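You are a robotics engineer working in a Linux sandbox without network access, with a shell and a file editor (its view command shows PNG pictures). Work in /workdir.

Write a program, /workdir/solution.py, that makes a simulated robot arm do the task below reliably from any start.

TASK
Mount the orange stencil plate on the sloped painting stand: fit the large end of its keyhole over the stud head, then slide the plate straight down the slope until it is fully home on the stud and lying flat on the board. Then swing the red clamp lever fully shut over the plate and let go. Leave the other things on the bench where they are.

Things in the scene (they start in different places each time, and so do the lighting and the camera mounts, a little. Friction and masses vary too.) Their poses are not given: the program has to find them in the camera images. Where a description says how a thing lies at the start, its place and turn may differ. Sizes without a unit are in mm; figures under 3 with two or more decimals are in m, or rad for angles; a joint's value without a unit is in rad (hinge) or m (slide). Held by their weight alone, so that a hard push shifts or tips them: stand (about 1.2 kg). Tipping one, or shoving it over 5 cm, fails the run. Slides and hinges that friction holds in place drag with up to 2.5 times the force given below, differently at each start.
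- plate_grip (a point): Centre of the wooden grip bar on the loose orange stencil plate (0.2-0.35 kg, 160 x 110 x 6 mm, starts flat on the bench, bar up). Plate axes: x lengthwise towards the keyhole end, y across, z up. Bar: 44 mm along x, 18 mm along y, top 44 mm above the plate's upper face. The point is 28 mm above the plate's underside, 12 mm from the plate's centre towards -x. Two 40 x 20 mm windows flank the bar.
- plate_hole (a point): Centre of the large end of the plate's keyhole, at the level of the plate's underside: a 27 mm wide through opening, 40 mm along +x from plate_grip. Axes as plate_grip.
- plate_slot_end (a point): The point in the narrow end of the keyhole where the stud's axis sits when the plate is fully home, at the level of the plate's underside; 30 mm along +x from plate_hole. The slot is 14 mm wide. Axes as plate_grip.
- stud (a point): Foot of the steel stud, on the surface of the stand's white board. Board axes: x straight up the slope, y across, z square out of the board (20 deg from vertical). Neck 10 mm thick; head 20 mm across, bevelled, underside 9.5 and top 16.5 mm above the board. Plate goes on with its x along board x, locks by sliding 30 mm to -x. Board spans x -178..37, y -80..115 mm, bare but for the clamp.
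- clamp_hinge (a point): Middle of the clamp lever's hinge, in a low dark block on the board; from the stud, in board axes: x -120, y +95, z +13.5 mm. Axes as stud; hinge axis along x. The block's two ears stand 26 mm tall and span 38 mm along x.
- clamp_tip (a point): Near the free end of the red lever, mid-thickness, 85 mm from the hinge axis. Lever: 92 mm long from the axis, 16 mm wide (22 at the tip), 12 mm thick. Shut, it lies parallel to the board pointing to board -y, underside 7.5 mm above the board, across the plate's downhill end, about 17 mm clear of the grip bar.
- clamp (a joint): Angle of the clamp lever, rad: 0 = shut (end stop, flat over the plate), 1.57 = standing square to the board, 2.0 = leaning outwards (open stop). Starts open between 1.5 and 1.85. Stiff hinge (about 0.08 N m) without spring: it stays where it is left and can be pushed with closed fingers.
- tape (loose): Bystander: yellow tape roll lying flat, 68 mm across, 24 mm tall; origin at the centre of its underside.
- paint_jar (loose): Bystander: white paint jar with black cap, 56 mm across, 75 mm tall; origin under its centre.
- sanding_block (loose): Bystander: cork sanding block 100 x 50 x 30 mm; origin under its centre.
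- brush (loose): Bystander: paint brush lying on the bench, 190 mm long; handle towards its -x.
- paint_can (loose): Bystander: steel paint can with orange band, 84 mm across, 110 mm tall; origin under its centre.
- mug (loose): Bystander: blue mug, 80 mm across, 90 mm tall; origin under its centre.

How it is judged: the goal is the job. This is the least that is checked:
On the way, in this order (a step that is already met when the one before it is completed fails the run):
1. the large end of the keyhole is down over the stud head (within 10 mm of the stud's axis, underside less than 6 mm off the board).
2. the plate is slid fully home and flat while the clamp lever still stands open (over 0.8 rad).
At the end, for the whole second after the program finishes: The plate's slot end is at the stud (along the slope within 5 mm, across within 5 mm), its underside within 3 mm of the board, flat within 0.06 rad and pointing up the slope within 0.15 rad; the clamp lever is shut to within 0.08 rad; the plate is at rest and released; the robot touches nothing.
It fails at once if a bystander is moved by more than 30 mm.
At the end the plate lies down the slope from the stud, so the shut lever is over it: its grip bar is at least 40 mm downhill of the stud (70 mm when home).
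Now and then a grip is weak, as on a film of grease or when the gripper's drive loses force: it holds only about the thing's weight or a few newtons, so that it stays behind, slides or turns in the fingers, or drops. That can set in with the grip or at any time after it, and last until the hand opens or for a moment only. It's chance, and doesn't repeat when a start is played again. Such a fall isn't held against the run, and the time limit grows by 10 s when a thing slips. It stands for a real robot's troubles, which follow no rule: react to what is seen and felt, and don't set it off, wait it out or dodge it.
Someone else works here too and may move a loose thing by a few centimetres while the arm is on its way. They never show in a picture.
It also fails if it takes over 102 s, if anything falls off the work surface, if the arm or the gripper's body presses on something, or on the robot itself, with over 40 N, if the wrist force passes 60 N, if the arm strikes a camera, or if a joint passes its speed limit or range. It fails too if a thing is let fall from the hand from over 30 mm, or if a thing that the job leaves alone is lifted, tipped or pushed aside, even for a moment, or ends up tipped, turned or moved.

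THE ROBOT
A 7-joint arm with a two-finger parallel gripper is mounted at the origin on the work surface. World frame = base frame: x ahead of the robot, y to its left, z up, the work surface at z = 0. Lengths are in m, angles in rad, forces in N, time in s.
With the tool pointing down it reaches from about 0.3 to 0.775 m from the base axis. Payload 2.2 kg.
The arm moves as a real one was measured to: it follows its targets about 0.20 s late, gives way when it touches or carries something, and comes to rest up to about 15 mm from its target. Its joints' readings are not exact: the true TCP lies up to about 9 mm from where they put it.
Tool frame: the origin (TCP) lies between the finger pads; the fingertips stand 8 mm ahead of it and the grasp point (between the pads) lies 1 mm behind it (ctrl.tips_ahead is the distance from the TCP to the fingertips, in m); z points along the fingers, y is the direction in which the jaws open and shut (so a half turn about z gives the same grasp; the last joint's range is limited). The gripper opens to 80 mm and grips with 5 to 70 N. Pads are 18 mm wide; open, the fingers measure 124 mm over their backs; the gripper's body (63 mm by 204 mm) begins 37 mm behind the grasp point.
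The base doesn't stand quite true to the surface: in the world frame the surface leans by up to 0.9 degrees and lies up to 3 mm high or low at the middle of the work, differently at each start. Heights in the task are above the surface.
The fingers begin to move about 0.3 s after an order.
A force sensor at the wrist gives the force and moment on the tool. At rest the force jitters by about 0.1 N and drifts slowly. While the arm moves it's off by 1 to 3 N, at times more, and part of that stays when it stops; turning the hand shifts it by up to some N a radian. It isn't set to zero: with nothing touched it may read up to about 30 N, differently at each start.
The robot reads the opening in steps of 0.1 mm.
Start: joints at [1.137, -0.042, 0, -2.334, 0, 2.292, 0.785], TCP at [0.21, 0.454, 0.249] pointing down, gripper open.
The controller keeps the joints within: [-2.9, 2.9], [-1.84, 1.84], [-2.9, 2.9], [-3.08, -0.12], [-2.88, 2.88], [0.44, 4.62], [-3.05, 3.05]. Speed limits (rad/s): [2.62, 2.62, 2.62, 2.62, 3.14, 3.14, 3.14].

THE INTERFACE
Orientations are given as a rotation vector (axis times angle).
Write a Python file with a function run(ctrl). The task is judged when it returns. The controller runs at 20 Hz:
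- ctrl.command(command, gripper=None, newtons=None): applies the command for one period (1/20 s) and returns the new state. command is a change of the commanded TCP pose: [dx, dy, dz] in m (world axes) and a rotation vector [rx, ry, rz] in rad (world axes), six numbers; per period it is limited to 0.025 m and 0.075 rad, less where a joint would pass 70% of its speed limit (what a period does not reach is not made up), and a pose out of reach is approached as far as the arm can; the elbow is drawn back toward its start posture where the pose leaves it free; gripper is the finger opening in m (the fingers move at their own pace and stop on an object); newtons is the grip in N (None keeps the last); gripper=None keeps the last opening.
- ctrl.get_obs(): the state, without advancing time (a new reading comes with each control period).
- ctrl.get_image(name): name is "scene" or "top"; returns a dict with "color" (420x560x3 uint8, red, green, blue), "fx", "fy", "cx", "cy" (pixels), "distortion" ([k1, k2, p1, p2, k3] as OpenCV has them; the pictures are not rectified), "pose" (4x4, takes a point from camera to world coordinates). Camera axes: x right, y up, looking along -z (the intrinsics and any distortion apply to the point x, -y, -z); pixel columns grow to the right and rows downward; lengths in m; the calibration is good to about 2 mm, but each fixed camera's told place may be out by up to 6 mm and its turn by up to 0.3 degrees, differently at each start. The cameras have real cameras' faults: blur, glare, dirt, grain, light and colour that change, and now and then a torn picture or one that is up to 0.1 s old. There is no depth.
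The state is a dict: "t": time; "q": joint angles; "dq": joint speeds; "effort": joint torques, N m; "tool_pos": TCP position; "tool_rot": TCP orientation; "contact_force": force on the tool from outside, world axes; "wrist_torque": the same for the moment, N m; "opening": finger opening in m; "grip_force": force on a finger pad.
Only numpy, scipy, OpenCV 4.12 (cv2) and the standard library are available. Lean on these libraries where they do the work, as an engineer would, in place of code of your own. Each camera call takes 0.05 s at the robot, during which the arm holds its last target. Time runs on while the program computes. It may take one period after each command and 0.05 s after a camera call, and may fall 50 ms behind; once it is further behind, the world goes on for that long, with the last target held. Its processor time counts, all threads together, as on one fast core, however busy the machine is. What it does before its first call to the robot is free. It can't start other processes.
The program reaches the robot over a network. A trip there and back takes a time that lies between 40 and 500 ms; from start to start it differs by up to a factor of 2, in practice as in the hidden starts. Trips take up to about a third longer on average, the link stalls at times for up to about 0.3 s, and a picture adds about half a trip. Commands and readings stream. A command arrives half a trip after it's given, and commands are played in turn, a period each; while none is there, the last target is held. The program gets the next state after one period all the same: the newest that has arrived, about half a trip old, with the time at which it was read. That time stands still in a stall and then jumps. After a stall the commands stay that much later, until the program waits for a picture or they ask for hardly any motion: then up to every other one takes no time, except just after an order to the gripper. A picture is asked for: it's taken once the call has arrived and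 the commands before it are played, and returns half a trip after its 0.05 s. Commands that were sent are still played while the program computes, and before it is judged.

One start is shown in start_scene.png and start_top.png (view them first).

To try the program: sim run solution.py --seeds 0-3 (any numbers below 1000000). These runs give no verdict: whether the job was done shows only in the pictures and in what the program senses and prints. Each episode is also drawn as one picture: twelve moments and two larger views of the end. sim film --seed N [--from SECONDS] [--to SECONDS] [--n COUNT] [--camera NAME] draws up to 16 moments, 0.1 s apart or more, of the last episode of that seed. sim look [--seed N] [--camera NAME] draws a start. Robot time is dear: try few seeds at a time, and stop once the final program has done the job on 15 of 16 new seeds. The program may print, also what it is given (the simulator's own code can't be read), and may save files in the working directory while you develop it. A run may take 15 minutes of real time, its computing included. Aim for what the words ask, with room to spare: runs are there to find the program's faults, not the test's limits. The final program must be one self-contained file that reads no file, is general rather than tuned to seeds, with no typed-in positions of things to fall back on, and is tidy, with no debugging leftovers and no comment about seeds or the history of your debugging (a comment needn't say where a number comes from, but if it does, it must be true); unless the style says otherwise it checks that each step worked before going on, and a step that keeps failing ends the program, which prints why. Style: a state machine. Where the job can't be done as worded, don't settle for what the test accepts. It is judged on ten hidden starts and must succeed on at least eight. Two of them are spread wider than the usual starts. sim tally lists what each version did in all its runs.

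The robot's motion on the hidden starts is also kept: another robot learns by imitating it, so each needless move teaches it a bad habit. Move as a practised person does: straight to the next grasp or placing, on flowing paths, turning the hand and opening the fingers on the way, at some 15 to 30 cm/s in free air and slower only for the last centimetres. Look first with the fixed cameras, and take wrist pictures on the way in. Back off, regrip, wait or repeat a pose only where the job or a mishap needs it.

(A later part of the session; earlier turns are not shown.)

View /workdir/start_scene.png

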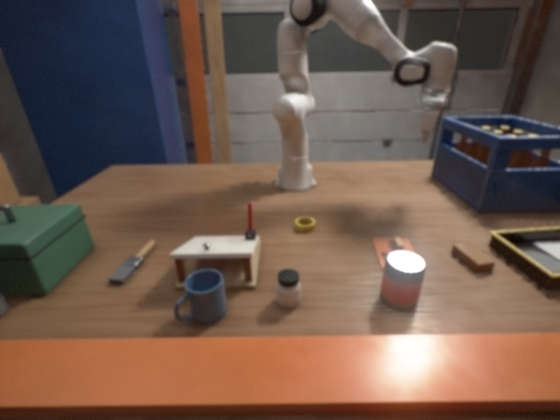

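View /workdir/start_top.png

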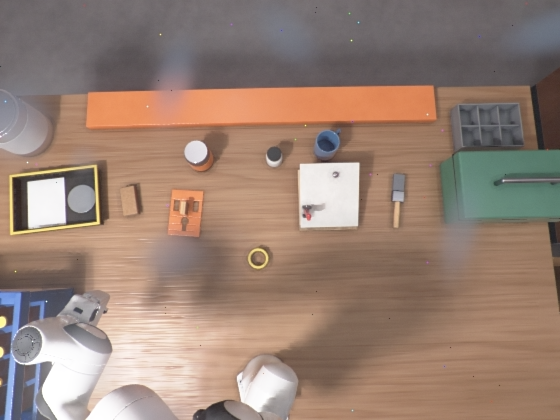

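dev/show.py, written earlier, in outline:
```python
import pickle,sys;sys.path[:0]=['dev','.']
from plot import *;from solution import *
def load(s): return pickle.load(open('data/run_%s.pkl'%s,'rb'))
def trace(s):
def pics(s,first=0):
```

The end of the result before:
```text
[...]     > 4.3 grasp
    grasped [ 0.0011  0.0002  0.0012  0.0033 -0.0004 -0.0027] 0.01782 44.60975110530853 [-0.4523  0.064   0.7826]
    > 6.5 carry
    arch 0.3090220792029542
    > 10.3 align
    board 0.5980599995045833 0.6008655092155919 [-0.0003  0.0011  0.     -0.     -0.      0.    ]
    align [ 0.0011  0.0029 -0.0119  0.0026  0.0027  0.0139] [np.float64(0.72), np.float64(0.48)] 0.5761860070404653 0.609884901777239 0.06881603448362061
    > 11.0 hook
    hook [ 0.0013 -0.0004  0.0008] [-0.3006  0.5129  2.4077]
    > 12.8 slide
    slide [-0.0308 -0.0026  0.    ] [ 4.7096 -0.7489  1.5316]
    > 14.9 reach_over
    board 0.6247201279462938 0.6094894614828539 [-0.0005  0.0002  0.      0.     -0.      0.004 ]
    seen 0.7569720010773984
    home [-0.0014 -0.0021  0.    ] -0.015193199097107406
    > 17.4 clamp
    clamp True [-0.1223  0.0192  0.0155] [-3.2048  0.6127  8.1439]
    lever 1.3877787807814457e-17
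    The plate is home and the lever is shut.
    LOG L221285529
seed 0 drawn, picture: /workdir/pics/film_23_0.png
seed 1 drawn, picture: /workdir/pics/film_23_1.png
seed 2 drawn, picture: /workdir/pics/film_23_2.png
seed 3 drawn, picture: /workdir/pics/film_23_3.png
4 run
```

```bash
cd /workdir; python dev/show.py 2 3; python - <<'E'
import sys;sys.path[:0]=['dev','.']
from show import *
for s in '0123':
    L=load(s);dq=np.abs([x[3]['dq'] for x in L['steps']]);i,j=np.unravel_index((dq/[2.62,2.62,2.62,2.62,3.14,3.14,3.14]).argmax(),dq.shape);print(s,dq.max(0).round(2),j,L['steps'][i][3]['t'],L['steps'][i][3]['q'].round(2))
E
```

View /workdir/dev/q.png

View /workdir/dev/p.png

```text
[('survey', 0, 0.0), ('approach', 0, 0.7583), ('approach', 71, 5.8083), ('grasp', 147, 10.65), ('carry', 187, 12.7333), ('align', 255, 16.15), ('hook', 255, 17.0667), ('slide', 287, 18.7667), ('reach_over', 337, 21.275), ('clamp', 372, 23.6083)]
[('survey', 0, 0.0), ('approach', 0, 0.6417), ('grasp', 47, 4.3417), ('carry', 89, 6.55), ('align', 163, 10.2667), ('hook', 163, 11.0333), ('slide', 196, 12.7833), ('reach_over', 243, 14.9333), ('clamp', 277, 17.35)]
0 [0.68 0.75 0.44 0.53 0.78 0.49 1.41] 6 3.9333 [ 0.59 -0.16 -0.7  -2.6  -0.11  2.49 -1.36]
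1 [0.42 0.63 0.34 0.73 0.94 0.53 2.03] 6 10.4667 [ 0.1  -0.03 -0.28 -2.26  0.02  2.51  0.72]
2 [0.72 0.63 0.29 0.71 0.95 0.49 2.05] 6 15.5917 [ 0.28  0.19 -0.03 -2.33 -0.16  2.79 -0.47]
3 [0.4  0.68 0.34 0.66 0.71 0.53 0.71] 1 16.3667 [-0.64  0.18  0.21 -2.37  0.42  2.84 -0.06]
```

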